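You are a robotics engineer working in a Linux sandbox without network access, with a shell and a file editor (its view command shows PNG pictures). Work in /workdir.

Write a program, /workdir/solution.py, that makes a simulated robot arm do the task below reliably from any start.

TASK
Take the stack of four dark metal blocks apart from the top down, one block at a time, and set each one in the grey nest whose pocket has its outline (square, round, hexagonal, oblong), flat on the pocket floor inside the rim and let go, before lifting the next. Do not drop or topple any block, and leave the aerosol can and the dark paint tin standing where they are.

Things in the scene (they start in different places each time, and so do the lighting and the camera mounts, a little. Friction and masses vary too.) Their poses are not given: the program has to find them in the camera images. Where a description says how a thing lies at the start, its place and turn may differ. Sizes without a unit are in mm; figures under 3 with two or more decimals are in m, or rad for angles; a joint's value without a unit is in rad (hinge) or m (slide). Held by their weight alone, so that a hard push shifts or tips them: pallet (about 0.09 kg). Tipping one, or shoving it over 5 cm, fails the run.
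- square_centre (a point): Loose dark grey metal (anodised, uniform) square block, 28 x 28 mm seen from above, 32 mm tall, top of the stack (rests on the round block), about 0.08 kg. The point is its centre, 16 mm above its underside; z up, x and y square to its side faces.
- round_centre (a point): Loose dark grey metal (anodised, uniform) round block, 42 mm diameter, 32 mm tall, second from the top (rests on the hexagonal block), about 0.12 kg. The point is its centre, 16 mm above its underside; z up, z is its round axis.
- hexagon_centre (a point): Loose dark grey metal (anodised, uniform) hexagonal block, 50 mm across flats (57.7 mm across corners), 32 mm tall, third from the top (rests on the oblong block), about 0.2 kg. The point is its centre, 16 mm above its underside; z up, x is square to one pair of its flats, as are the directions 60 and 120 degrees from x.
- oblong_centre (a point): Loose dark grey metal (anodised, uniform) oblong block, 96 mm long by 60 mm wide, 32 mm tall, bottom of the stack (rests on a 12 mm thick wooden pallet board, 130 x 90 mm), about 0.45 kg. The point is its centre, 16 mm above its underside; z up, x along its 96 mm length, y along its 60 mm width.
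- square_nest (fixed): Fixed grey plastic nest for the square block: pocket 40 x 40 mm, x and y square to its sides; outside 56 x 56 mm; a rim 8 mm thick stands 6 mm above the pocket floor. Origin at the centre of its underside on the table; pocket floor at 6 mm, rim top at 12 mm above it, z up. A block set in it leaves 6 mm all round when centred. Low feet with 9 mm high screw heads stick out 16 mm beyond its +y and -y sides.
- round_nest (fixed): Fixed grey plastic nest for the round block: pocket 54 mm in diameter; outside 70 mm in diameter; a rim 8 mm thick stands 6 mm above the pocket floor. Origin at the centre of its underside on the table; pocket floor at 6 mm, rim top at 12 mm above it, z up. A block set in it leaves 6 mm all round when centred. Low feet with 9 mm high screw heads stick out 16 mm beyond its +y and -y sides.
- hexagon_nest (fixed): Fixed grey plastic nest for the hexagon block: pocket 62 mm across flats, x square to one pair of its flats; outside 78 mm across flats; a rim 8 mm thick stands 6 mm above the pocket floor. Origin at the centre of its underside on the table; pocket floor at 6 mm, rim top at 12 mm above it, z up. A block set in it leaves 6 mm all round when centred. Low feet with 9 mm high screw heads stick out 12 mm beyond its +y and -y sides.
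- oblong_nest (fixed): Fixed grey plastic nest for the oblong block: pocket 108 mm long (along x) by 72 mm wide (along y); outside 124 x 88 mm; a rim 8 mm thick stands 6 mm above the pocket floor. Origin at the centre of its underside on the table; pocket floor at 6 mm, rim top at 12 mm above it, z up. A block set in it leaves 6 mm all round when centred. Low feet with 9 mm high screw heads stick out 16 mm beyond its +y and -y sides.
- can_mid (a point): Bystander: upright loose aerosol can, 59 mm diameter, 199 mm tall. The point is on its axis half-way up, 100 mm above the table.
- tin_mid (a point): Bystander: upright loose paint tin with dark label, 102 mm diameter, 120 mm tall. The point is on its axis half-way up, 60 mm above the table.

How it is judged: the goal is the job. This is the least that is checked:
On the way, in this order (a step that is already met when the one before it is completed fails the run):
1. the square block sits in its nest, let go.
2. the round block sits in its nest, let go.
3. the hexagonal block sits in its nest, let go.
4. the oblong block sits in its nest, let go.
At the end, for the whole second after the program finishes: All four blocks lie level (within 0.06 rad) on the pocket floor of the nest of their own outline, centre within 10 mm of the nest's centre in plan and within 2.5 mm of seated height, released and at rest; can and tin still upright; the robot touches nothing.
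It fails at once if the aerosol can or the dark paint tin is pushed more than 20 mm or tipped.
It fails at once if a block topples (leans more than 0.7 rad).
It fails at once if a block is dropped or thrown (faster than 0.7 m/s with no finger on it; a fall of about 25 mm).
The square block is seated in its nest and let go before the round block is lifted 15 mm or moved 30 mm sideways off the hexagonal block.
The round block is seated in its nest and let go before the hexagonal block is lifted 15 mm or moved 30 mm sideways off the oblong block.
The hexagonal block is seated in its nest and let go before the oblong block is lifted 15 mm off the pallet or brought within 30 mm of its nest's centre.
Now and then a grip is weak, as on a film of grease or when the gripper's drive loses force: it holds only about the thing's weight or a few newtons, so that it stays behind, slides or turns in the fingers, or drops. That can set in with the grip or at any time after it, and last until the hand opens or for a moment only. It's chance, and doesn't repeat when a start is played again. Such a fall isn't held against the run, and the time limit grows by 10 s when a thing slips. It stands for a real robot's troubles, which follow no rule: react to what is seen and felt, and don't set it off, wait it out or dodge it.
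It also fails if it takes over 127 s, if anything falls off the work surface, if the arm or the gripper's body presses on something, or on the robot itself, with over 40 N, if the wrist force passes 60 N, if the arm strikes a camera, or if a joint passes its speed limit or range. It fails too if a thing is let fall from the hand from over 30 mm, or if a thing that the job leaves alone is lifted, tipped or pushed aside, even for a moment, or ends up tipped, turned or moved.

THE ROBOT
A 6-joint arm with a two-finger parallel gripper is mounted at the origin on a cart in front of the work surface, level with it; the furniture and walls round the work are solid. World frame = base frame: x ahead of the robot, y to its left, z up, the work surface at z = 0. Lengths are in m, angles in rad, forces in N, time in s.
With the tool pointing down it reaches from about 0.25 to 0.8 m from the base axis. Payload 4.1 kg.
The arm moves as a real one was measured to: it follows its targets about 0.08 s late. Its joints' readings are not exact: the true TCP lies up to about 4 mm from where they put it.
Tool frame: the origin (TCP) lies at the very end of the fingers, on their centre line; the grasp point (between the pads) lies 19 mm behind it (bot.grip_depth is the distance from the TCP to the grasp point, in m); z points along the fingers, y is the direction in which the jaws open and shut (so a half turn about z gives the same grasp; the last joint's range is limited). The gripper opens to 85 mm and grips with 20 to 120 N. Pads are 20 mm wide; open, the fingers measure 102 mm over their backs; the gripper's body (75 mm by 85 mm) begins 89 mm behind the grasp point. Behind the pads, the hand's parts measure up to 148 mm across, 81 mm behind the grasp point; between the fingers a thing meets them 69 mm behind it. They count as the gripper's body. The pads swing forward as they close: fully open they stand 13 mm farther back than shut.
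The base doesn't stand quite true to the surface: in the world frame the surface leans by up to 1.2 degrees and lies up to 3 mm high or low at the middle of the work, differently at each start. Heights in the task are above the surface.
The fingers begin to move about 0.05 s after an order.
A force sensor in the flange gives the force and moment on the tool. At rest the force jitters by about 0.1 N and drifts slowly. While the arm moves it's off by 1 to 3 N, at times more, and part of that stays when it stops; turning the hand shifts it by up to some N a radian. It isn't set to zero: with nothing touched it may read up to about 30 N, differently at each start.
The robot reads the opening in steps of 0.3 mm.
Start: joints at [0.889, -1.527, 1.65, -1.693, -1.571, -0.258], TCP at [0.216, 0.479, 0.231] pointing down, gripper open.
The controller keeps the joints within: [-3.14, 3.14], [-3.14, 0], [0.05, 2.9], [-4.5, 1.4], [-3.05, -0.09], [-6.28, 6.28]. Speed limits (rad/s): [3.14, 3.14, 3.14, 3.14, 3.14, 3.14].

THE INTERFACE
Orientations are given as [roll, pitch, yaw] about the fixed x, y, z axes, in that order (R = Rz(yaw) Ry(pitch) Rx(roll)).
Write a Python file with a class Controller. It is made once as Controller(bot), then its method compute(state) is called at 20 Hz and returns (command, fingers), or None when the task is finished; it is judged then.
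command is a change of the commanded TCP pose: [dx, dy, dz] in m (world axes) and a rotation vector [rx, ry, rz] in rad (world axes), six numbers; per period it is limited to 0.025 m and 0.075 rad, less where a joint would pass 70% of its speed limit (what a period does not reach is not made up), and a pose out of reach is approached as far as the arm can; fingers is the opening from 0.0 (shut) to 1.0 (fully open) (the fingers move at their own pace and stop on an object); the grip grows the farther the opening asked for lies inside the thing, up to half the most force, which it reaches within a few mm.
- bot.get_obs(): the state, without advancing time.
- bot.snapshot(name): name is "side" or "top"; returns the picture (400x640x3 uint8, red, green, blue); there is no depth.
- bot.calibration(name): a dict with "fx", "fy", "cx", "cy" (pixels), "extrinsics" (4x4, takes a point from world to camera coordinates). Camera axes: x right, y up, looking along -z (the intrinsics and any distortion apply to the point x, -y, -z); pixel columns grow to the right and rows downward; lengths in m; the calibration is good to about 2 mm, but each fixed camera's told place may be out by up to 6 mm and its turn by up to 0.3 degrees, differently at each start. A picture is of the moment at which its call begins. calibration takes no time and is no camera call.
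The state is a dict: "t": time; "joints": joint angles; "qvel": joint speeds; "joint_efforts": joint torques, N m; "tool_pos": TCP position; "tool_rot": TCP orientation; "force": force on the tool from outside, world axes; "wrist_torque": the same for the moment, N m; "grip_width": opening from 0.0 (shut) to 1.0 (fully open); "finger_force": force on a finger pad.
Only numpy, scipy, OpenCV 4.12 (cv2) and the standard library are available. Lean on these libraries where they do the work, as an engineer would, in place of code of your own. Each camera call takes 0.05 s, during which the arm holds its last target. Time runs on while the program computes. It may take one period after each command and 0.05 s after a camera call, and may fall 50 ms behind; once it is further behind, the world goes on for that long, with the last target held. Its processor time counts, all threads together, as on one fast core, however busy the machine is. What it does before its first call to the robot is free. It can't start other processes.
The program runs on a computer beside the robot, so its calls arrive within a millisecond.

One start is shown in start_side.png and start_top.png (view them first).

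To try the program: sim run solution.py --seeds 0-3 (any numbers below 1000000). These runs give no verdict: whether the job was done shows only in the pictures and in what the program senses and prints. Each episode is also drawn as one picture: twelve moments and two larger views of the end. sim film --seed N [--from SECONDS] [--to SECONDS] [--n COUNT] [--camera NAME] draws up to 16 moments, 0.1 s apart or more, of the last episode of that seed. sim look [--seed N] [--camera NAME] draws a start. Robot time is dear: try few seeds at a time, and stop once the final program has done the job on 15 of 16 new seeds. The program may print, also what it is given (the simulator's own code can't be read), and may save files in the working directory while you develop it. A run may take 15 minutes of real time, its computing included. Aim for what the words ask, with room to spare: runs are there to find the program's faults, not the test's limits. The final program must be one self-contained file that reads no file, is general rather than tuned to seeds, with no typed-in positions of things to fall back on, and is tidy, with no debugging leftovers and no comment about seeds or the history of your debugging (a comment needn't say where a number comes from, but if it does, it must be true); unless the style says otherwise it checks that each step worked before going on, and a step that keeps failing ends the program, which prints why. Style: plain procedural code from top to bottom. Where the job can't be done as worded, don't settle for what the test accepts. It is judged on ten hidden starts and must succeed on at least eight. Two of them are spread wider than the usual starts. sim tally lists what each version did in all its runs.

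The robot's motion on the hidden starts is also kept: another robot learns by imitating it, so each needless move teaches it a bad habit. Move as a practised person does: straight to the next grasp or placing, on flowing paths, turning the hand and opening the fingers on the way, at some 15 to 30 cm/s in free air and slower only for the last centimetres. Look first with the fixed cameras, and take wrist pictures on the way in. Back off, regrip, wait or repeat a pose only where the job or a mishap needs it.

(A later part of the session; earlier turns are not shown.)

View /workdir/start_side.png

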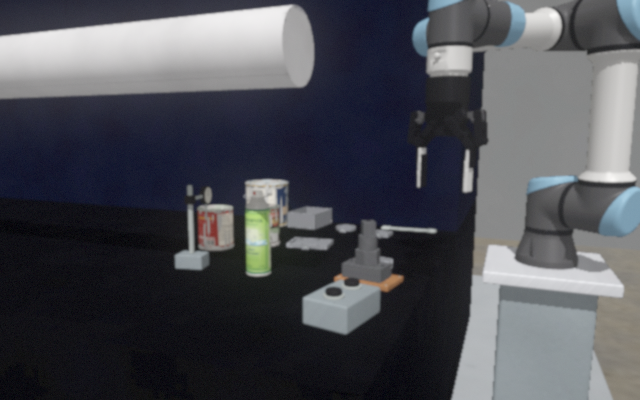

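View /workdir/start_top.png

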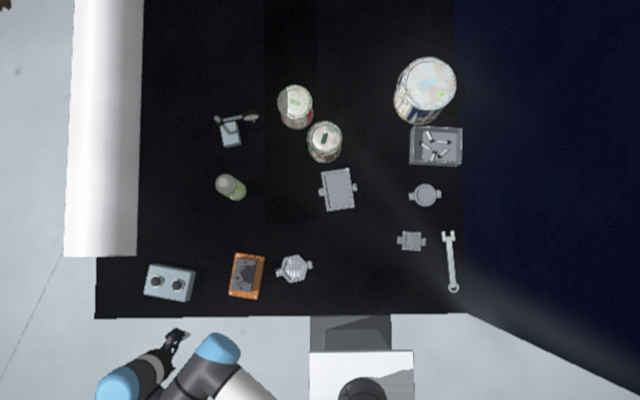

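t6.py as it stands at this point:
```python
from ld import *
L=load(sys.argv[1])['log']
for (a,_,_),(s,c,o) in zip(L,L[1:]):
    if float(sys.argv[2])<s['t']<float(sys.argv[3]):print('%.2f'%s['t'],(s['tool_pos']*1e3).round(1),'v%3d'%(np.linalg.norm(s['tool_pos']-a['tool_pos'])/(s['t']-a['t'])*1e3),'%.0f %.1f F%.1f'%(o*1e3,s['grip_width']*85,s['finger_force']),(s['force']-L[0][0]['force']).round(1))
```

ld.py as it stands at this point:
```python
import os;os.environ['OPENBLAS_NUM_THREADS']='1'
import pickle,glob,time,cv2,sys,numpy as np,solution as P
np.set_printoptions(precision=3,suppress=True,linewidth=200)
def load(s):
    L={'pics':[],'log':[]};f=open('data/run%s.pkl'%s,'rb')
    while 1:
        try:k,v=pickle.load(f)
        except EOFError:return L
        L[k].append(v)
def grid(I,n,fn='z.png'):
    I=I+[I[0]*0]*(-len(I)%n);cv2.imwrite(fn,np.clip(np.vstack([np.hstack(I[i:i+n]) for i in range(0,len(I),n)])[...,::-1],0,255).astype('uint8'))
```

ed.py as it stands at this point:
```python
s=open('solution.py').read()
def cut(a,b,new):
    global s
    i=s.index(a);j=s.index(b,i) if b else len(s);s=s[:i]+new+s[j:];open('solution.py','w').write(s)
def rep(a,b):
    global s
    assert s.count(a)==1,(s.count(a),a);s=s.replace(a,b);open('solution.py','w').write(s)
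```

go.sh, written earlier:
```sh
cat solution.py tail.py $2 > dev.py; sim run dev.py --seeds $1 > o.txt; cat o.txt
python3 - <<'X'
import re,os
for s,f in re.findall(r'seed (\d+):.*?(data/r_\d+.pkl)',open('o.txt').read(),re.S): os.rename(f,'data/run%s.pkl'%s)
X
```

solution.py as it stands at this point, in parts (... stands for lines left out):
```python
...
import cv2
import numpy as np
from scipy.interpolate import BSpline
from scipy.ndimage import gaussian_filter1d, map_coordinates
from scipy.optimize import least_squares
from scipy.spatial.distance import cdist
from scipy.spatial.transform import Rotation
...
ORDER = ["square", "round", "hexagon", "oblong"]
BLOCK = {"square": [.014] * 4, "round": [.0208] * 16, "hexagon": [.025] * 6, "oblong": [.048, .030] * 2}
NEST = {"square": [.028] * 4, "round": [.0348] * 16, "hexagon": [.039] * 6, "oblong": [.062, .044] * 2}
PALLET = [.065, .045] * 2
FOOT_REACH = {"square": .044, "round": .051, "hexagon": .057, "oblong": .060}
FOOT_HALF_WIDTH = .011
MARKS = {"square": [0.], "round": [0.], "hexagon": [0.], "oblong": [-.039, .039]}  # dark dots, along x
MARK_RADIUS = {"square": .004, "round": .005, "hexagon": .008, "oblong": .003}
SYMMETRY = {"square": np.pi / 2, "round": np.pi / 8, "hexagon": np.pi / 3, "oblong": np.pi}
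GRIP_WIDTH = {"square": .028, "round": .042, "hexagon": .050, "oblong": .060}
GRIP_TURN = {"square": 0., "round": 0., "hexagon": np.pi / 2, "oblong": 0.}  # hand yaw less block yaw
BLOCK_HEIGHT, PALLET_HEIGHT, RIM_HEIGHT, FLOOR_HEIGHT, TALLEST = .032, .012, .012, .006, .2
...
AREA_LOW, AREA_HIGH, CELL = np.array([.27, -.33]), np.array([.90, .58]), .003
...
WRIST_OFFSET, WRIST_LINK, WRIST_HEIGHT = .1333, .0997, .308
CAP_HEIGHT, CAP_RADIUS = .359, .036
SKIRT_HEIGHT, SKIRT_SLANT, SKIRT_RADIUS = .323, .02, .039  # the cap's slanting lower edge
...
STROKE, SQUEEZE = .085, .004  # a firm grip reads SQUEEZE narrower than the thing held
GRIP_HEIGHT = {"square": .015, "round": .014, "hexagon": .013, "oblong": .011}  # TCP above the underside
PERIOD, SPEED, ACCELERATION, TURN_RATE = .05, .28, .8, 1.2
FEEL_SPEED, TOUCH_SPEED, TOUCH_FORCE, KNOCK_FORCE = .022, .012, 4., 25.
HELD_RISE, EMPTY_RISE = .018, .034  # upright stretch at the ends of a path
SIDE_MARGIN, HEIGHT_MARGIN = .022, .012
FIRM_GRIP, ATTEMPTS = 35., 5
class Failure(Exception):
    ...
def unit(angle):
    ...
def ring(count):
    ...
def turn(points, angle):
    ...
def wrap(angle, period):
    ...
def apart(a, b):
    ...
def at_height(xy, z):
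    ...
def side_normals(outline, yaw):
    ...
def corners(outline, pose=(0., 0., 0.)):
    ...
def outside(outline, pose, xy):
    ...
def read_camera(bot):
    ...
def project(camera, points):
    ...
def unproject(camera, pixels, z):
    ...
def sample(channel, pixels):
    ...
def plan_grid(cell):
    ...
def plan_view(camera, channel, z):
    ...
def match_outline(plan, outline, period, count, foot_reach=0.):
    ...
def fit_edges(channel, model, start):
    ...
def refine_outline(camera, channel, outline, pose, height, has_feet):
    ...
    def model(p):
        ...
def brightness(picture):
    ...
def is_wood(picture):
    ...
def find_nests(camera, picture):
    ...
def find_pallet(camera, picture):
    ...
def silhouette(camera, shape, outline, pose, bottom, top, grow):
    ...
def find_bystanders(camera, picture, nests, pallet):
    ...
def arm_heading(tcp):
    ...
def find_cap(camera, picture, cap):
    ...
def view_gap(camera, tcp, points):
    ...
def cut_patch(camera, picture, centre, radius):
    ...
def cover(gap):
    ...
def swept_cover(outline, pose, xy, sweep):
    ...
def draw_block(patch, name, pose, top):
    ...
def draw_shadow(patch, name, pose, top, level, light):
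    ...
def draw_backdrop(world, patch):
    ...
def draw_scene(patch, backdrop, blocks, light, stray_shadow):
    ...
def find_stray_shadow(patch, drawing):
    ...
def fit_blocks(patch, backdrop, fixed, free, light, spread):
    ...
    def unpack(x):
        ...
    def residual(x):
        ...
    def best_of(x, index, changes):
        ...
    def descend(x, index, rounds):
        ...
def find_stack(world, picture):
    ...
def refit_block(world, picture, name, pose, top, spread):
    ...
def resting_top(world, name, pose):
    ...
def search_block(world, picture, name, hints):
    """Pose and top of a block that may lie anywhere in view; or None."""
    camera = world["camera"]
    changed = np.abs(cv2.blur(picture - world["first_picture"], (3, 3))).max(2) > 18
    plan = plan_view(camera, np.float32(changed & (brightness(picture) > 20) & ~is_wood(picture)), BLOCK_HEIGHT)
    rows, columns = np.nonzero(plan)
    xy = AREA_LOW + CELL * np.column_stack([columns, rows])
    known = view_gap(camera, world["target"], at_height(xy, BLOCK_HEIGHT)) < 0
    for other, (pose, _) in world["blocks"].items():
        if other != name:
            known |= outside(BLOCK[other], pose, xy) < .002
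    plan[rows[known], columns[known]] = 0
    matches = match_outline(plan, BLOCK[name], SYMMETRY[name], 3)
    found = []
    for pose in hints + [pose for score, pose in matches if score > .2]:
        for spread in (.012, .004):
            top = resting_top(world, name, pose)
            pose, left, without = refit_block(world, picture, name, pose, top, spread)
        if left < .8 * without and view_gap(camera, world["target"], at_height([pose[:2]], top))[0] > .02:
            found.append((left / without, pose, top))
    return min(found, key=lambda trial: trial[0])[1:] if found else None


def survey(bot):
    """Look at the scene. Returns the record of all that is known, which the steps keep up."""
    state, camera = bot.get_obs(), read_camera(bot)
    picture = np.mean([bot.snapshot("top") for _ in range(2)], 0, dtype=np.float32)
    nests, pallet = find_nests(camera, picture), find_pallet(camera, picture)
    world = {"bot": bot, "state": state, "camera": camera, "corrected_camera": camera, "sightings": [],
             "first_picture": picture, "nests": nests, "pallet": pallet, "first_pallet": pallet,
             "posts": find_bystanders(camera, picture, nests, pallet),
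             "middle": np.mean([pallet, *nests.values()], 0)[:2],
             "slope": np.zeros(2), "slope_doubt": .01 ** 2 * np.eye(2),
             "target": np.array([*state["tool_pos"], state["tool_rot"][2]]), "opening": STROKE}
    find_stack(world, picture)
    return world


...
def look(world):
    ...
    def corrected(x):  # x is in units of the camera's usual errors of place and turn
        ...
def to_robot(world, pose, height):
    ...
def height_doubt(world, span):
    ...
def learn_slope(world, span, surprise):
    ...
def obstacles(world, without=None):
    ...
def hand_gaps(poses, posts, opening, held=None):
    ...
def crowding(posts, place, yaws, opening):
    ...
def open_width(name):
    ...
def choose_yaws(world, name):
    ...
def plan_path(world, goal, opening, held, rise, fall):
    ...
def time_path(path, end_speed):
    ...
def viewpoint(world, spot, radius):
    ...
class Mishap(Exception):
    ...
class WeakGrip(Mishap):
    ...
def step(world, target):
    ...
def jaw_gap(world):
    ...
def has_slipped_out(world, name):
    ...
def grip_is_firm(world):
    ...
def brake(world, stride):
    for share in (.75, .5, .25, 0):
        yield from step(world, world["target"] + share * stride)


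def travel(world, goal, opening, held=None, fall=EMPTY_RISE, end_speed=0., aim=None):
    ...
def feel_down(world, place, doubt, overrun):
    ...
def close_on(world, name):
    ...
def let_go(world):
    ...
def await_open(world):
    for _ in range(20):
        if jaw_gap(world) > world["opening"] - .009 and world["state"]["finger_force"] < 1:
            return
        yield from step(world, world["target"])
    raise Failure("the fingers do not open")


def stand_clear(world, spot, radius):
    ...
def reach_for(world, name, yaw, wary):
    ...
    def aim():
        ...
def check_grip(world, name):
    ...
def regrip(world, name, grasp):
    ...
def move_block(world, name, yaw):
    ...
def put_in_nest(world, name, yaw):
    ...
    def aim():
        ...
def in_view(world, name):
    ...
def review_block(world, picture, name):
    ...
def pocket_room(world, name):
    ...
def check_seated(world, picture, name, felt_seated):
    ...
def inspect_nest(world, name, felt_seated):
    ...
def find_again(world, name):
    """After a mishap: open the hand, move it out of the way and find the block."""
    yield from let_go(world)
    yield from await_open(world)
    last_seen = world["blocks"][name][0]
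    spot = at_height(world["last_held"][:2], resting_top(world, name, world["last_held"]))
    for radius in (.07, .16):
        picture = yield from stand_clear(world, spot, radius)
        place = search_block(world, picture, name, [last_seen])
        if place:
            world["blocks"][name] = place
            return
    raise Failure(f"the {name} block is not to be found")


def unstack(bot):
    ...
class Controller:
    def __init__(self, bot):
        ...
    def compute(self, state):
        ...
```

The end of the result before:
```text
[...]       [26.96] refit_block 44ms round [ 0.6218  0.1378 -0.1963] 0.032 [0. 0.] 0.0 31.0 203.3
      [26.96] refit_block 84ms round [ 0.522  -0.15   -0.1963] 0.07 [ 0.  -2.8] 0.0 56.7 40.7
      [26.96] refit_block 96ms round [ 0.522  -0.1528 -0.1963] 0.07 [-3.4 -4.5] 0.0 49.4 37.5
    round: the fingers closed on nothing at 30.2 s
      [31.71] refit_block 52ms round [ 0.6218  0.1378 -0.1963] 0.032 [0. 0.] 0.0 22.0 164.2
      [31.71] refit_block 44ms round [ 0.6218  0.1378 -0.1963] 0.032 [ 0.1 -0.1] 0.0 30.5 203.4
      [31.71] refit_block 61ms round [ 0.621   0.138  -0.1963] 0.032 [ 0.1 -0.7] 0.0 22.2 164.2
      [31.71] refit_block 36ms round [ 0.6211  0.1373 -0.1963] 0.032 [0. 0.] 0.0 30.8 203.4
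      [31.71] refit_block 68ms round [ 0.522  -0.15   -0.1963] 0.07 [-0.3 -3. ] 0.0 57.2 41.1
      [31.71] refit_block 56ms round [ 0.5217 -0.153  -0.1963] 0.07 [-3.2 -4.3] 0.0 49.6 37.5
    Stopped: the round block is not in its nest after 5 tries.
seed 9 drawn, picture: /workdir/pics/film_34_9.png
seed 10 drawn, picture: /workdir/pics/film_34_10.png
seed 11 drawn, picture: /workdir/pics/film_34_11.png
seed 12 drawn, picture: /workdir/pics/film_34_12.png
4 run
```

```bash
cd /workdir; python3 t6.py 10 9.3 10.5; echo; python3 t6.py 12 15.2 16; echo; python3 t6.py 9 14.6 17; sim film --seed 12 --from 10.7 --to 15.8 --n 12; sim film --seed 10 --from 9.3 --to 10.4 --n 8
cat > t7.py <<'E'
from ld import *
I=[]
for a in sys.argv[1:]:
    s,t,x,y=a.split(',');st,im,w=min(load(s)['pics'],key=lambda p:abs(p[0]['t']-float(t)))
    c=P.project(w['camera'],np.array([float(x),float(y),.03])).round();I.append(1.3*cv2.resize(cv2.getRectSubPix(im,(65,65),tuple(c)),None,fx=6,fy=6,interpolation=2))
grid(I,4)
E
python3 t7.py 12,12.4,.62,.14 9,12.2,.66,-.12 9,19.3,.66,-.12 9,21.9,.51,.27
```

View /workdir/z.png

```text
9.31 [518.1 198.7  92.9] v273 28 37.8 F60.9 [-0.4 -0.7 -1.5]
9.36 [512.7 187.6  87.3] v271 28 37.8 F60.9 [-0.5 -1.1 -0.5]
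9.41 [507.5 177.2  81.1] v264 28 37.8 F60.9 [-1.3 -1.5 -0.6]
9.46 [502.9 167.8  75.1] v241 28 37.8 F60.9 [-0.6 -1.8 -1.9]
9.51 [498.9 159.9  69.5] v208 28 43.7 F0.0 [-0.6 -1.6 -0.2]
9.56 [495.8 153.5  64.5] v173 28 45.0 F0.0 [-0.8 -0.6 -0.5]
9.61 [493.4 148.6  60. ] v142 28 39.1 F0.0 [-0.6 -0.6 -0.2]
9.66 [491.8 145.3  55.8] v111 28 31.6 F0.0 [-0.2 -0.9  0.3]
9.71 [490.8 143.4  51.8] v 88 28 28.2 F0.0 [-0.6 -1.   0. ]
9.76 [490.3 142.3  48.6] v 69 28 27.9 F0.0 [-0.2 -1.3  0.1]
9.81 [490.1 141.8  46.4] v 44 28 27.9 F2.8 [-0.6  0.9  5.2]
9.86 [490.4 141.7  45.5] v 18 44 27.9 F7.5 [-1.2  4.8 14.6]
9.91 [490.6 141.8  45.4] v  4 44 27.9 F7.7 [-1.4  4.6 15. ]
9.96 [490.4 141.7  45.3] v  3 44 33.9 F4.3 [-2.   2.   8.8]
10.01 [490.2 141.5  45. ] v  9 44 41.4 F2.3 [-1.3  0.7  4.9]
10.06 [490.  141.4  44.8] v  5 44 44.0 F2.1 [-0.8  0.4  5. ]
10.11 [490.  141.4  44.8] v  0 44 44.0 F2.2 [-0.9  0.5  4.7]
10.16 [490.1 141.3  44.8] v  0 44 44.0 F2.2 [-0.8  0.8  5.2]
10.21 [490.1 141.3  44.8] v  0 44 44.0 F2.2 [-0.8  0.8  5. ]
10.26 [490.1 141.4  44.8] v  0 44 44.0 F2.2 [-0.6  0.8  4.8]
10.31 [490.1 141.4  44.7] v  0 44 44.0 F2.2 [-0.8  0.9  4.7]
10.36 [490.1 141.4  44.8] v  0 44 44.0 F2.2 [-0.9  1.   4.6]
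10.41 [490.1 141.3  44.7] v  0 44 44.0 F2.2 [-0.6  0.9  4.9]
10.46 [490.1 141.3  44.7] v  0 44 44.0 F2.2 [-0.5  0.7  4.6]

15.22 [623.1 133.   18.8] v 21 72 71.9 F0.0 [-0.1 -0.6  0.1]
15.28 [623.1 133.   17.7] v 22 72 71.9 F0.0 [-0.2 -0.7  0.6]
15.32 [623.1 133.   16.6] v 21 72 71.9 F0.0 [ 0.1 -1.   0.2]
15.38 [623.2 133.   15.5] v 21 72 71.9 F0.0 [ 0.  -0.4  0.6]
15.43 [623.2 133.   14.4] v 22 28 71.9 F0.0 [ 0.3 -0.3  0.3]
15.47 [623.1 133.   13.4] v 19 28 71.9 F0.0 [ 0.5 -0.5  0.1]
15.57 [623.1 133.   12.9] v  5 28 58.7 F0.0 [ 0.4 -0.4  0.3]
15.62 [623.1 133.   12.9] v  0 28 51.2 F0.0 [-0.1 -0.9  0.7]
15.68 [623.1 133.   12.9] v  0 28 43.7 F0.0 [-0.2 -0.3  0.7]
15.72 [623.2 133.   12.9] v  1 28 36.2 F0.0 [ 0.  -0.7  0.7]
15.78 [623.3 133.   13.2] v  6 46 30.0 F51.3 [-1.1  0.3  9.2]
15.82 [623.5 133.1  13.4] v  5 46 29.5 F58.1 [-0.5 -0.1  5. ]
15.88 [623.2 133.   13.1] v  8 46 35.5 F0.0 [-0.4 -1.  -0.2]
15.93 [623.1 133.   12.9] v  3 46 43.0 F0.0 [-0.2 -0.5  0. ]
15.97 [623. 133.  13.] v  2 46 45.8 F0.0 [-0.4 -0.7 -0.5]

14.62 [ 659.4 -126.8   33.6] v 22 72 71.9 F0.0 [ 0.2  0.6 -0. ]
14.67 [ 659.4 -126.9   32.5] v 20 72 71.9 F0.0 [0.4 0.6 0.1]
14.72 [ 659.4 -126.8   31.4] v 23 72 71.9 F0.0 [-0.1  0.7  0.5]
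14.77 [ 659.4 -126.9   30.3] v 21 72 71.9 F0.0 [0.1 0.7 0.5]
14.82 [ 659.4 -126.8   29.2] v 23 72 71.9 F0.0 [-0.1  1.   0.7]
14.87 [ 659.4 -126.8   28.1] v 21 72 71.9 F0.0 [0.3 1.  0.5]
14.92 [ 659.4 -126.8   27. ] v 21 72 71.9 F0.0 [0.2 1.2 0.3]
14.97 [ 659.4 -126.9   25.9] v 22 72 71.9 F0.0 [0.4 1.  0.2]
15.02 [ 659.4 -126.9   24.8] v 22 28 71.9 F0.0 [0.3 1.5 0.6]
15.07 [ 659.3 -126.8   23.8] v 20 28 71.9 F0.0 [ 0.   1.3 -0.4]
15.17 [ 659.3 -126.9   23.3] v  4 28 58.7 F0.0 [0.5 1.2 0.4]
15.22 [ 659.3 -126.9   23.3] v  0 28 51.2 F0.6 [-1.5  0.8  0.8]
15.27 [ 659.8 -127.    23.9] v 16 28 44.5 F49.6 [-3.4  2.5 19.8]
15.32 [ 660.1 -127.1   24.5] v 12 28 43.2 F59.4 [-1.5  1.4 11.4]
15.37 [ 660.  -127.1   24.5] v  1 28 43.2 F59.4 [-1.4  1.9 11.7]
15.42 [ 660.  -127.1   24.6] v  2 28 43.2 F59.9 [0.1 1.3 7.3]
15.47 [ 659.6 -126.9   25.1] v 12 28 43.0 F61.1 [-0.1  0.4 -2.5]
15.52 [ 659.2 -126.8   26.8] v 35 28 43.0 F61.1 [-0.5  1.3 -2.9]
15.57 [ 659.1 -126.8   30.5] v 74 28 43.0 F61.1 [-0.1  1.3 -2.8]
15.62 [ 659.1 -126.8   35.9] v107 28 43.0 F61.1 [-0.2  1.  -1.8]
15.67 [ 659.2 -126.8   42. ] v122 28 43.0 F61.1 [-0.2  1.2 -0.8]
15.72 [ 659.1 -126.8   47.5] v110 28 43.0 F61.1 [-0.   0.7 -0.7]
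15.77 [ 658.4 -126.6   51.6] v 83 28 43.0 F61.1 [-0.   0.4  0.1]
15.82 [ 657.2 -126.2   53.6] v 46 28 43.0 F61.1 [0.4 0.9 0.5]
15.87 [ 656.1 -125.9   52.8] v 27 28 43.0 F61.1 [0.1 0.9 0.1]
15.92 [ 655.5 -125.6   50. ] v 59 28 43.0 F61.1 [ 0.4  0.7 -0.9]
15.97 [ 655.2 -125.5   46.2] v 74 28 43.0 F61.1 [-0.3  0.8 -0.9]
16.02 [ 655.  -125.5   42.8] v 69 28 43.0 F61.1 [-0.3  1.  -0.9]
16.07 [ 655.  -125.4   40. ] v 55 28 43.0 F61.1 [-0.2  0.9 -0.9]
16.17 [ 654.9 -125.4   36.9] v 31 28 43.0 F61.1 [-0.1  1.3 -1. ]
16.22 [ 655.1 -125.4   36.1] v 15 28 43.0 F61.1 [-0.3  0.9 -0.7]
16.27 [ 655.1 -125.4   35.2] v 19 28 43.0 F61.1 [ 0.2  1.1 -0.5]
16.32 [ 655.1 -125.4   34.1] v 21 28 43.0 F61.1 [-0.1  0.6 -0.4]
16.37 [ 655.2 -125.4   32.9] v 22 28 43.0 F61.1 [ 0.2  1.  -0.5]
16.42 [ 655.2 -125.4   31.9] v 21 28 43.0 F61.1 [ 0.   1.4 -0.5]
16.47 [ 655.2 -125.4   30.8] v 22 28 43.0 F61.1 [ 0.3  1.2 -0.9]
16.52 [ 655.2 -125.4   29.7] v 21 28 43.0 F61.1 [ 0.   0.8 -0.5]
16.57 [ 655.1 -125.4   28.5] v 22 28 43.0 F61.1 [ 0.6  0.3 -0.9]
16.62 [ 655.2 -125.4   27.5] v 21 28 43.0 F61.1 [ 0.   1.2 -1. ]
16.67 [ 655.1 -125.4   26.3] v 22 28 43.0 F61.1 [ 0.   0.9 -0.8]
16.72 [ 655.2 -125.4   25.3] v 20 28 43.0 F61.1 [ 0.1  1.2 -0.8]
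16.77 [ 655.4 -125.6   24.6] v 15 28 43.0 F62.4 [-3.1  1.2 14.1]
16.82 [ 655.8 -125.7   24.5] v  7 59 43.0 F62.5 [-3.1  1.7 15.1]
16.87 [ 655.7 -125.6   24.8] v  5 59 43.0 F61.5 [0.7 0.5 3.4]
16.92 [ 655.4 -125.5   24.6] v  7 59 48.9 F6.0 [-0.2  0.4 -0.8]
16.97 [ 655.3 -125.4   24.5] v  3 59 56.4 F0.0 [0.  1.  0.1]
picture: /workdir/pics/part_0_12.png
picture: /workdir/pics/part_1_10.png
```

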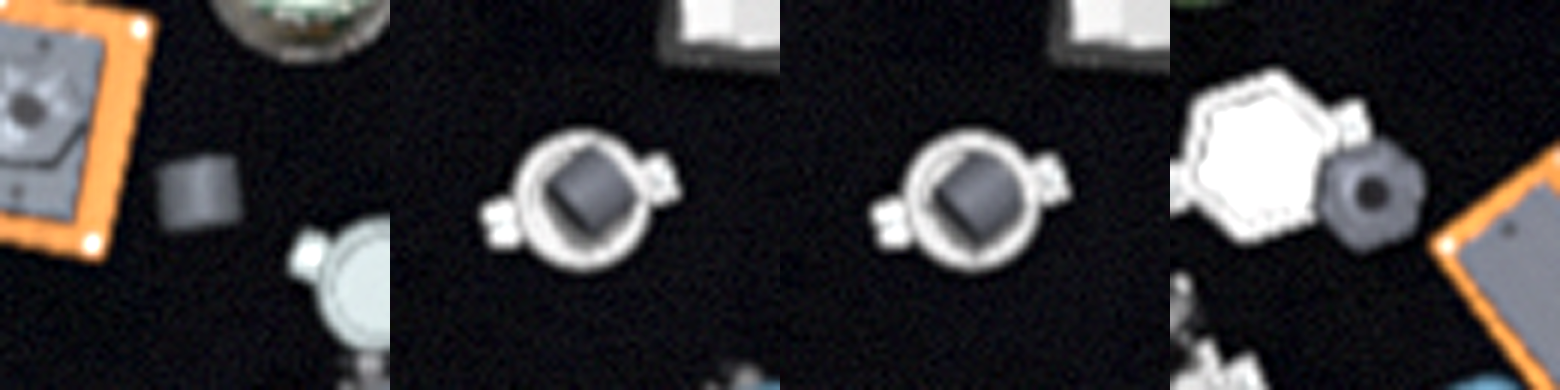

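```bash
cd /workdir; python3 - <<'E'
from ed import *
rep('''    for share in (.75, .5, .25, 0):
        yield from step(world, world["target"] + share * stride)''','''    """Come to a stop without sinking any further."""
    stride = np.maximum(stride, [-np.inf, -np.inf, 0, -np.inf])
    for share in (.75, .5, .25, 0):
        yield from step(world, world["target"] + share * stride)''')
rep(''' - .009 and world["state"]["finger_force"] < 1:''',''' - .009:''')
rep("xy) < .002\n    plan[rows","xy) < .005\n    plan[rows")
rep('''            found.append((left / without, pose, top))
''','''            found.append((left / without, pose, top))
            if left < .25 * without:
                break
''')
rep("def survey(",'''def mark_contrast(camera, picture, name, pose, top):
    """How much darker the middle of a block's top is than the face around it, in grey levels."""
    grey = cv2.GaussianBlur(picture.mean(2), (0, 0), .6)
    middle, around = (sample(grey, project(camera, at_height(pose[:2] + offsets, top)))
                      for offsets in (np.vstack([[0, 0], .0025 * ring(8)]), (MARK_RADIUS[name] + .005) * ring(16)))
    return np.median(around) - middle.min()


def survey(''')
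rep('''            world["blocks"][name] = place
''','''            if name in ("square", "round") and mark_contrast(world["camera"], picture, name, *place) < 4:
                raise Failure(f"the {name} block has toppled: its top mark does not face up")
            world["blocks"][name] = place
''')
E
cat > t8.py <<'E'
from ld import *
for s in range(13):
    L=load(s);w=L['pics'][2][2];r=[P.mark_contrast(w['camera'],np.float32(L['pics'][0][1]),'square',*w['blocks']['square'])]
    st,im,w=L['pics'][-1]
    for n in P.ORDER[:2]:
        if P.in_view(w,n):r.append(P.mark_contrast(w['camera'],np.float32(im),n,*w['blocks'][n]))
    print(s,np.round(r))
E
python3 t8.py
cat > inj2.py <<'E'
_C2=Controller
class Controller(_C2):
    def compute(s,st):
        r=super().compute(st)
        if r is None:return r
        w=_W['w']
        if not hasattr(s,'plan'):
            g=np.random.default_rng(int(w['pallet'][0]*200));s.plan={n:(g.choice([-.01,.002,.008,.016]),g.choice([-.001,0,.0005]),g.choice([2,5,60])) for n in ORDER};s.k=0;print('INJ',{k:np.array(v) for k,v in s.plan.items()})
        for n,(h,o,k) in list(s.plan.items()):
            if abs(w['opening']-GRIP_WIDTH[n]+.014)<1e-6 and st['finger_force']>30 and st['tool_pos'][2]>w['blocks'][n][1]-.032+GRIP_HEIGHT[n]+h:
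                s.k=k;s.o=(GRIP_WIDTH[n]+o)/STROKE;del s.plan[n];print('INJ weak',n,st['t'])
        if s.k and r[1]>s.o:s.k=0
        if s.k:s.k-=1;return r[0],s.o
        return r
E
bash go.sh 13-15 inj2.py | grep -v find_cap
```

```text
0 [44. 53.]
1 [49. 45. 52.]
2 [38. 38.]
3 [11. 18. 15.]
4 [42. 39. 46.]
5 [22. 25.]
6 [32. 31. 35.]
7 [34. 30. 32.]
8 [27. 26. 31.]
9 [32. 31. -9.]
10 [44.]
11 [45. 39. 49.]
12 [34. 27. -9.]
seed 13: ran (30.24 s, 1.49 s of it while the program computed)
  peaks (forces smoothed over 0.04 s; joint_speed as a share of its limit): {'wrist_N': 18.05, 'joint_speed': 0.32}
  printed:
      [0.00] survey 1515ms [-0.2926 -0.0724]
    data/r_1799209235022081885.pkl
    INJ {'square': array([0.008, 0.   , 2.   ]), 'round': array([0.016, 0.   , 2.   ]), 'hexagon': array([0.008, 0.   , 5.   ]), 'oblong': array([ 0.002, -0.001,  2.   ])}
    square: the grip went weak at 4.1 s
    INJ weak square 5.8417
    square: the grip went weak at 6.1 s
    square: the grip went weak at 8.4 s
    square: the grip stays weak at 9.6 s
      [10.99] refit_block 128ms square [ 0.4419  0.1736 -0.5277] 0.14 [ 1.8 -0.9] 0.01 20.4 43.3
      [10.99] refit_block 108ms square [ 0.4437  0.1728 -0.5152] 0.14 [0.2 0.2] -0.0 23.3 44.0
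      [10.99] refit_block 88ms square [ 0.462  0.342 -0.561] 0.041 [-2.   3.9] 0.2 41.9 43.1
      [10.99] refit_block 72ms square [ 0.46    0.3459 -0.3565] 0.041 [-10.4  -0.1] 0.11 25.3 34.1
      [16.91] learn_slope 0ms surprise -1.9 [-0.0099 -0.0003] width 24.3 yaw 0.38
      [18.76] refit_block 96ms square [0.598  0.1788 0.3773] 0.038 [ 1.5 -0.4] 0.02 33.7 141.8
    square: seen 1.6 mm from its nest's centre, 4.5 mm clear of the rim
    INJ weak round 19.4083
    round: the grip went weak at 19.7 s
      [24.31] learn_slope 0ms surprise 0.9 [-0.01    0.0038] width 37.8 yaw 0.38
      [26.21] refit_block 55ms round [ 0.442   0.3568 -0.1859] 0.038 [ 0.6 -0.4] 0.0 24.5 158.2
    round: seen 0.7 mm from its nest's centre, 5.3 mm clear of the rim
    INJ weak hexagon 26.7583
    hexagon: the grip went weak at 27.1 s
    hexagon: it slipped out of the fingers at 27.5 s
      [27.61] refit_block 88ms hexagon [0.4427 0.1753 0.425 ] 0.076 [ 1.9 -3.5] -0.03 179.0 192.5
      [27.61] refit_block 72ms hexagon [0.4447 0.1719 0.399 ] 0.076 [3.4 1.7] 0.44 128.6 150.0
      [28.74] refit_block 88ms hexagon [0.4427 0.1753 0.425 ] 0.076 [-15.5   7.9] -0.31 153.5 170.5
      [28.74] refit_block 128ms hexagon [0.4273 0.1833 1.1578] 0.076 [-0.2  1.7] -0.04 133.1 143.0
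    Stopped: the hexagon block is not to be found.
seed 14: ran (49.55 s, 3.1 s of it while the program computed)
  peaks (forces smoothed over 0.04 s; joint_speed as a share of its limit): {'wrist_N': 40.23, 'joint_speed': 0.36}
  printed:
      [0.00] survey 1573ms [1.1335 1.5181]
    data/r_1799209234872477760.pkl
    INJ {'square': array([-0.01  ,  0.0005, 60.    ]), 'round': array([-0.01 , -0.001,  5.   ]), 'hexagon': array([ 0.002 ,  0.0005, 60.    ]), 'oblong': array([0.008, 0.   , 5.   ])}
    INJ weak square 4.65
    square: the grip went weak at 5.0 s
      [10.25] learn_slope 0ms surprise -4.2 [ 0.0006 -0.0079] width 24.3 yaw -0.52
      [10.25] refit_block 71ms round [ 0.5766 -0.0849  0.3661] 0.108 [-1.  -0.3] 0.0 27.3 59.5
      [13.50] refit_block 76ms square [ 0.5376  0.4297 -0.5177] 0.038 [ 0.2 -2.2] 0.05 34.6 147.4
    square: seen 2.2 mm from its nest's centre, 3.6 mm clear of the rim
    INJ weak round 13.8
    round: the grip went weak at 14.1 s
      [18.10] learn_slope 0ms surprise -1.7 [ 0.0085 -0.0076] width 37.5 yaw -0.52
      [18.10] refit_block 84ms hexagon [ 0.5766 -0.0821  0.3745] 0.076 [-2.  -2.9] -0.27 40.3 71.6
      [20.50] refit_block 56ms round [ 0.39    0.1969 -0.3512] 0.038 [3.  0.6] 0.0 65.6 213.1
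    round: seen 3.1 mm from its nest's centre, 3.0 mm clear of the rim
    INJ weak hexagon 20.8
    hexagon: the grip went weak at 21.1 s
    hexagon: the grip went weak at 22.2 s
    hexagon: it slipped out of the fingers at 22.4 s
      [22.50] refit_block 100ms hexagon [ 0.5746 -0.085   1.1542] 0.076 [-9.8  5.6] -0.01 128.3 140.1
      [22.50] refit_block 88ms hexagon [ 0.5648 -0.0794  1.1403] 0.076 [0.2 0.2] -0.0 73.1 82.6
      [22.50] refit_block 104ms hexagon [0.33   0.552  0.3142] 0.032 [ 2.5 -0.6] 0.23 141.9 118.6
      [22.50] refit_block 76ms hexagon [0.3325 0.5514 0.5422] 0.032 [ 0.3 -5.7] 0.28 143.6 106.5
      [22.50] refit_block 100ms hexagon [ 0.366   0.558  -0.1047] 0.032 [-13.7   9.7] 0.08 197.0 271.1
      [22.50] refit_block 76ms hexagon [0.3523 0.5677 1.0215] 0.032 [-0.7 -0.8] -0.16 94.3 179.4
      [22.50] refit_block 120ms hexagon [ 0.378   0.195  -0.5236] 0.07 [10.9 -0. ] -0.26 44.6 50.1
      [22.50] refit_block 72ms hexagon [0.3889 0.195  0.2643] 0.07 [0. 0.] 0.0 53.1 57.8
    hexagon: the hand met something on its way at 27.2 s
      [29.23] refit_block 96ms hexagon [0.3515 0.567  1.9056] 0.032 [0.1 0.2] 0.01 192.9 244.0
      [29.23] refit_block 92ms hexagon [0.3516 0.5672 1.9195] 0.032 [0.3 0.4] -0.11 92.2 176.3
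      [29.23] refit_block 112ms hexagon [0.333  0.552  0.3142] 0.032 [ 0.2 -1.5] 0.36 156.3 139.6
      [29.23] refit_block 88ms hexagon [0.3332 0.5505 0.6712] 0.032 [-0.  -3.5] 0.1 163.1 131.8
      [29.23] refit_block 108ms hexagon [ 0.369   0.558  -0.1047] 0.032 [-15.5  11.6] 0.23 192.5 269.3
      [29.23] refit_block 88ms hexagon [0.3535 0.5696 1.1713] 0.032 [-3.3 -3.6] -0.2 95.2 180.2
      [29.23] refit_block 108ms hexagon [ 0.405   0.255  -0.1047] 0.032 [-0.3 18.6] 0.42 24.6 24.0
      [29.23] refit_block 76ms hexagon [0.4047 0.2736 1.3671] 0.032 [4.8 0.1] -0.03 10.0 11.4
    hexagon: a finger came down on something at 32.7 s
      [35.71] refit_block 108ms hexagon [0.3519 0.5676 2.852 ] 0.032 [-0.1  0.2] -0.01 192.1 243.7
      [35.71] refit_block 92ms hexagon [0.3518 0.5678 2.8416] 0.032 [ 0.  -0.2] 0.01 92.1 176.2
      [35.71] refit_block 120ms hexagon [0.33   0.552  0.3142] 0.032 [ 2.6 -0.6] 0.22 139.5 116.5
      [35.71] refit_block 92ms hexagon [0.3326 0.5514 0.5381] 0.032 [ 0.7 -6. ] 0.34 141.6 104.6
      [35.71] refit_block 124ms hexagon [ 0.366   0.558  -0.1047] 0.032 [-13.9   9.6] -0.08 193.3 266.8
      [35.71] refit_block 96ms hexagon [0.3521 0.5676 0.8651] 0.032 [-0.6  0.2] -0.12 92.0 176.2
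      [35.71] refit_block 128ms hexagon [ 0.393   0.249  -0.3142] 0.032 [-11.5   7.3] -0.24 38.0 30.2
      [35.71] refit_block 108ms hexagon [0.3815 0.2563 0.4898] 0.032 [-12.8   5.8] -0.05 25.2 24.4
    hexagon: a finger came down on something at 39.2 s
      [42.25] refit_block 69ms hexagon [0.3515 0.5678 1.7934] 0.032 [-0.   0.2] -0.01 192.3 243.5
      [42.25] refit_block 51ms hexagon [0.3515 0.568  1.7858] 0.032 [ 0.1 -0.2] 0.0 92.1 176.2
      [42.25] refit_block 96ms hexagon [0.333  0.552  0.3142] 0.032 [ 0.3 -1.7] 0.37 153.3 136.5
      [42.25] refit_block 68ms hexagon [0.3333 0.5503 0.6886] 0.032 [-0.3 -3.6] 0.1 161.4 130.8
      [42.25] refit_block 84ms hexagon [ 0.369   0.558  -0.1047] 0.032 [-15.3  11.6] 0.24 192.0 268.7
      [42.25] refit_block 64ms hexagon [0.3537 0.5696 1.18  ] 0.032 [-3.9 -3.5] -0.23 78.3 181.7
      [42.25] refit_block 83ms hexagon [ 0.393   0.249  -0.3142] 0.032 [-12.6  12.8] -0.34 37.3 30.1
      [42.25] refit_block 80ms hexagon [0.3804 0.2618 0.3969] 0.032 [-8.8  3.8] -0.19 18.1 18.9
    hexagon: the hand met something on its way at 45.6 s
      [47.67] refit_block 128ms hexagon [0.3499 0.5661 1.9923] 0.032 [0.4 1. ] 0.5 204.3 252.5
      [47.67] refit_block 92ms hexagon [0.3503 0.5671 2.4895] 0.032 [1.7 0.3] 0.36 126.7 174.7
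      [47.67] refit_block 88ms hexagon [0.333  0.552  0.3142] 0.032 [ 0.2 -1.5] 0.34 154.0 137.6
      [47.67] refit_block 100ms hexagon [0.3332 0.5505 0.6577] 0.032 [-0.2 -2.7] 0.1 162.6 131.5
      [47.67] refit_block 124ms hexagon [ 0.369   0.558  -0.1047] 0.032 [-15.3  11.6] 0.23 192.4 269.2
      [47.67] refit_block 100ms hexagon [0.3537 0.5696 1.1746] 0.032 [-3.7 -3.6] -0.24 77.7 181.7
      [47.67] refit_block 136ms hexagon [0.399  0.255  0.1047] 0.032 [-2.3 20.5] 0.23 23.6 21.7
      [47.67] refit_block 104ms hexagon [0.3967 0.2755 1.3866] 0.032 [ 8.1 -1.2] 0.04 9.8 11.0
    Stopped: the hexagon block is not in its nest after 5 tries.
seed 15: ran (37.19 s, 2.24 s of it while the program computed)
  peaks (forces smoothed over 0.04 s; joint_speed as a share of its limit): {'wrist_N': 15.15, 'joint_speed': 0.46}
  printed:
      [0.00] survey 1531ms [-0.0137  0.2437]
    data/r_1799209234522134361.pkl
    INJ {'square': array([ 0.002,  0.   , 60.   ]), 'round': array([0.008, 0.   , 2.   ]), 'hexagon': array([ 0.002, -0.001, 60.   ]), 'oblong': array([0.016 , 0.0005, 2.    ])}
    INJ weak square 4.7583
    square: the grip went weak at 5.1 s
    square: a finger came down on something at 6.0 s
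      [7.36] refit_block 112ms square [0.6928 0.0115 1.5562] 0.14 [-9.7  3.5] 0.24 28.2 35.1
      [7.36] refit_block 96ms square [0.6831 0.015  1.799 ] 0.14 [-1.  -0.5] -0.14 26.4 47.2
      [13.96] learn_slope 0ms surprise -3.8 [0.0099 0.0064] width 23.8 yaw 1.98
      [13.96] refit_block 52ms round [0.6953 0.0123 0.2274] 0.108 [0.  0.3] 0.0 16.4 42.4
    INJ weak round 16.8583
    round: the grip went weak at 17.2 s
      [21.91] learn_slope 0ms surprise 3.0 [0.0047 0.014 ] width 37.0 yaw 1.98
      [21.91] refit_block 113ms hexagon [0.6963 0.0128 0.4114] 0.076 [-0.5  0.6] 0.01 25.6 56.6
      [24.26] refit_block 68ms round [0.4299 0.1941 0.5269] 0.038 [-1.  -2.4] 0.0 30.8 216.3
    round: seen 2.6 mm from its nest's centre, 3.4 mm clear of the rim
    INJ weak hexagon 24.7583
    hexagon: the grip went weak at 25.1 s
      [29.31] learn_slope 0ms surprise 0.1 [0.0046 0.0143] width 45.8 yaw 2.04
      [29.31] refit_block 224ms oblong [0.6964 0.0137 0.2371] 0.044 [ 0.9 -0.6] -0.0 14.4 34.7
      [31.58] refit_block 84ms hexagon [0.5562 0.1808 0.4704] 0.038 [-1.4 -2.1] 0.04 71.9 217.7
    hexagon: seen 2.5 mm from its nest's centre, 3.2 mm clear of the rim
    INJ weak oblong 32.2333
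    oblong: the grip went weak at 32.5 s
    oblong: it slipped out of the fingers at 33.5 s
      [33.63] refit_block 256ms oblong [0.6973 0.0131 0.2337] 0.044 [-11.2  -5.7] 1.23 255.0 269.2
      [33.63] refit_block 200ms oblong [0.6861 0.0073 1.4676] 0.044 [0.6 3.3] 0.01 192.9 209.2
      [34.99] refit_block 188ms oblong [0.6973 0.0131 0.2337] 0.044 [-16.8  -3. ] 1.36 157.4 170.3
      [34.99] refit_block 184ms oblong [0.6805 0.0101 1.5918] 0.044 [-2.6 11.1] 0.13 136.4 159.4
      [34.99] refit_block 176ms oblong [0.69   0.024  0.3142] 0.044 [-10.3 -15.7] 1.28 108.6 122.4
      [34.99] refit_block 188ms oblong [0.6797 0.0083 1.594 ] 0.044 [-1.7 12.6] 0.13 145.2 170.6
      [34.99] refit_block 216ms oblong [ 0.657   0.051  -1.1519] 0.032 [  5.6 -18.4] 1.45 136.8 129.8
      [34.99] refit_block 224ms oblong [0.6626 0.0326 0.3026] 0.044 [-2.9 -8.8] -0.06 143.1 152.8
      [34.99] refit_block 236ms oblong [0.654  0.015  0.3142] 0.044 [-21.5  -8.7] 0.34 188.4 251.1
      [34.99] refit_block 224ms oblong [0.6325 0.0063 0.6564] 0.044 [-10.8   4.8] 0.13 241.0 305.1
    Stopped: the oblong block is not to be found.
seed 13 drawn, picture: /workdir/pics/film_37_13.png
seed 14 drawn, picture: /workdir/pics/film_37_14.png
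seed 15 drawn, picture: /workdir/pics/film_37_15.png
3 run
```

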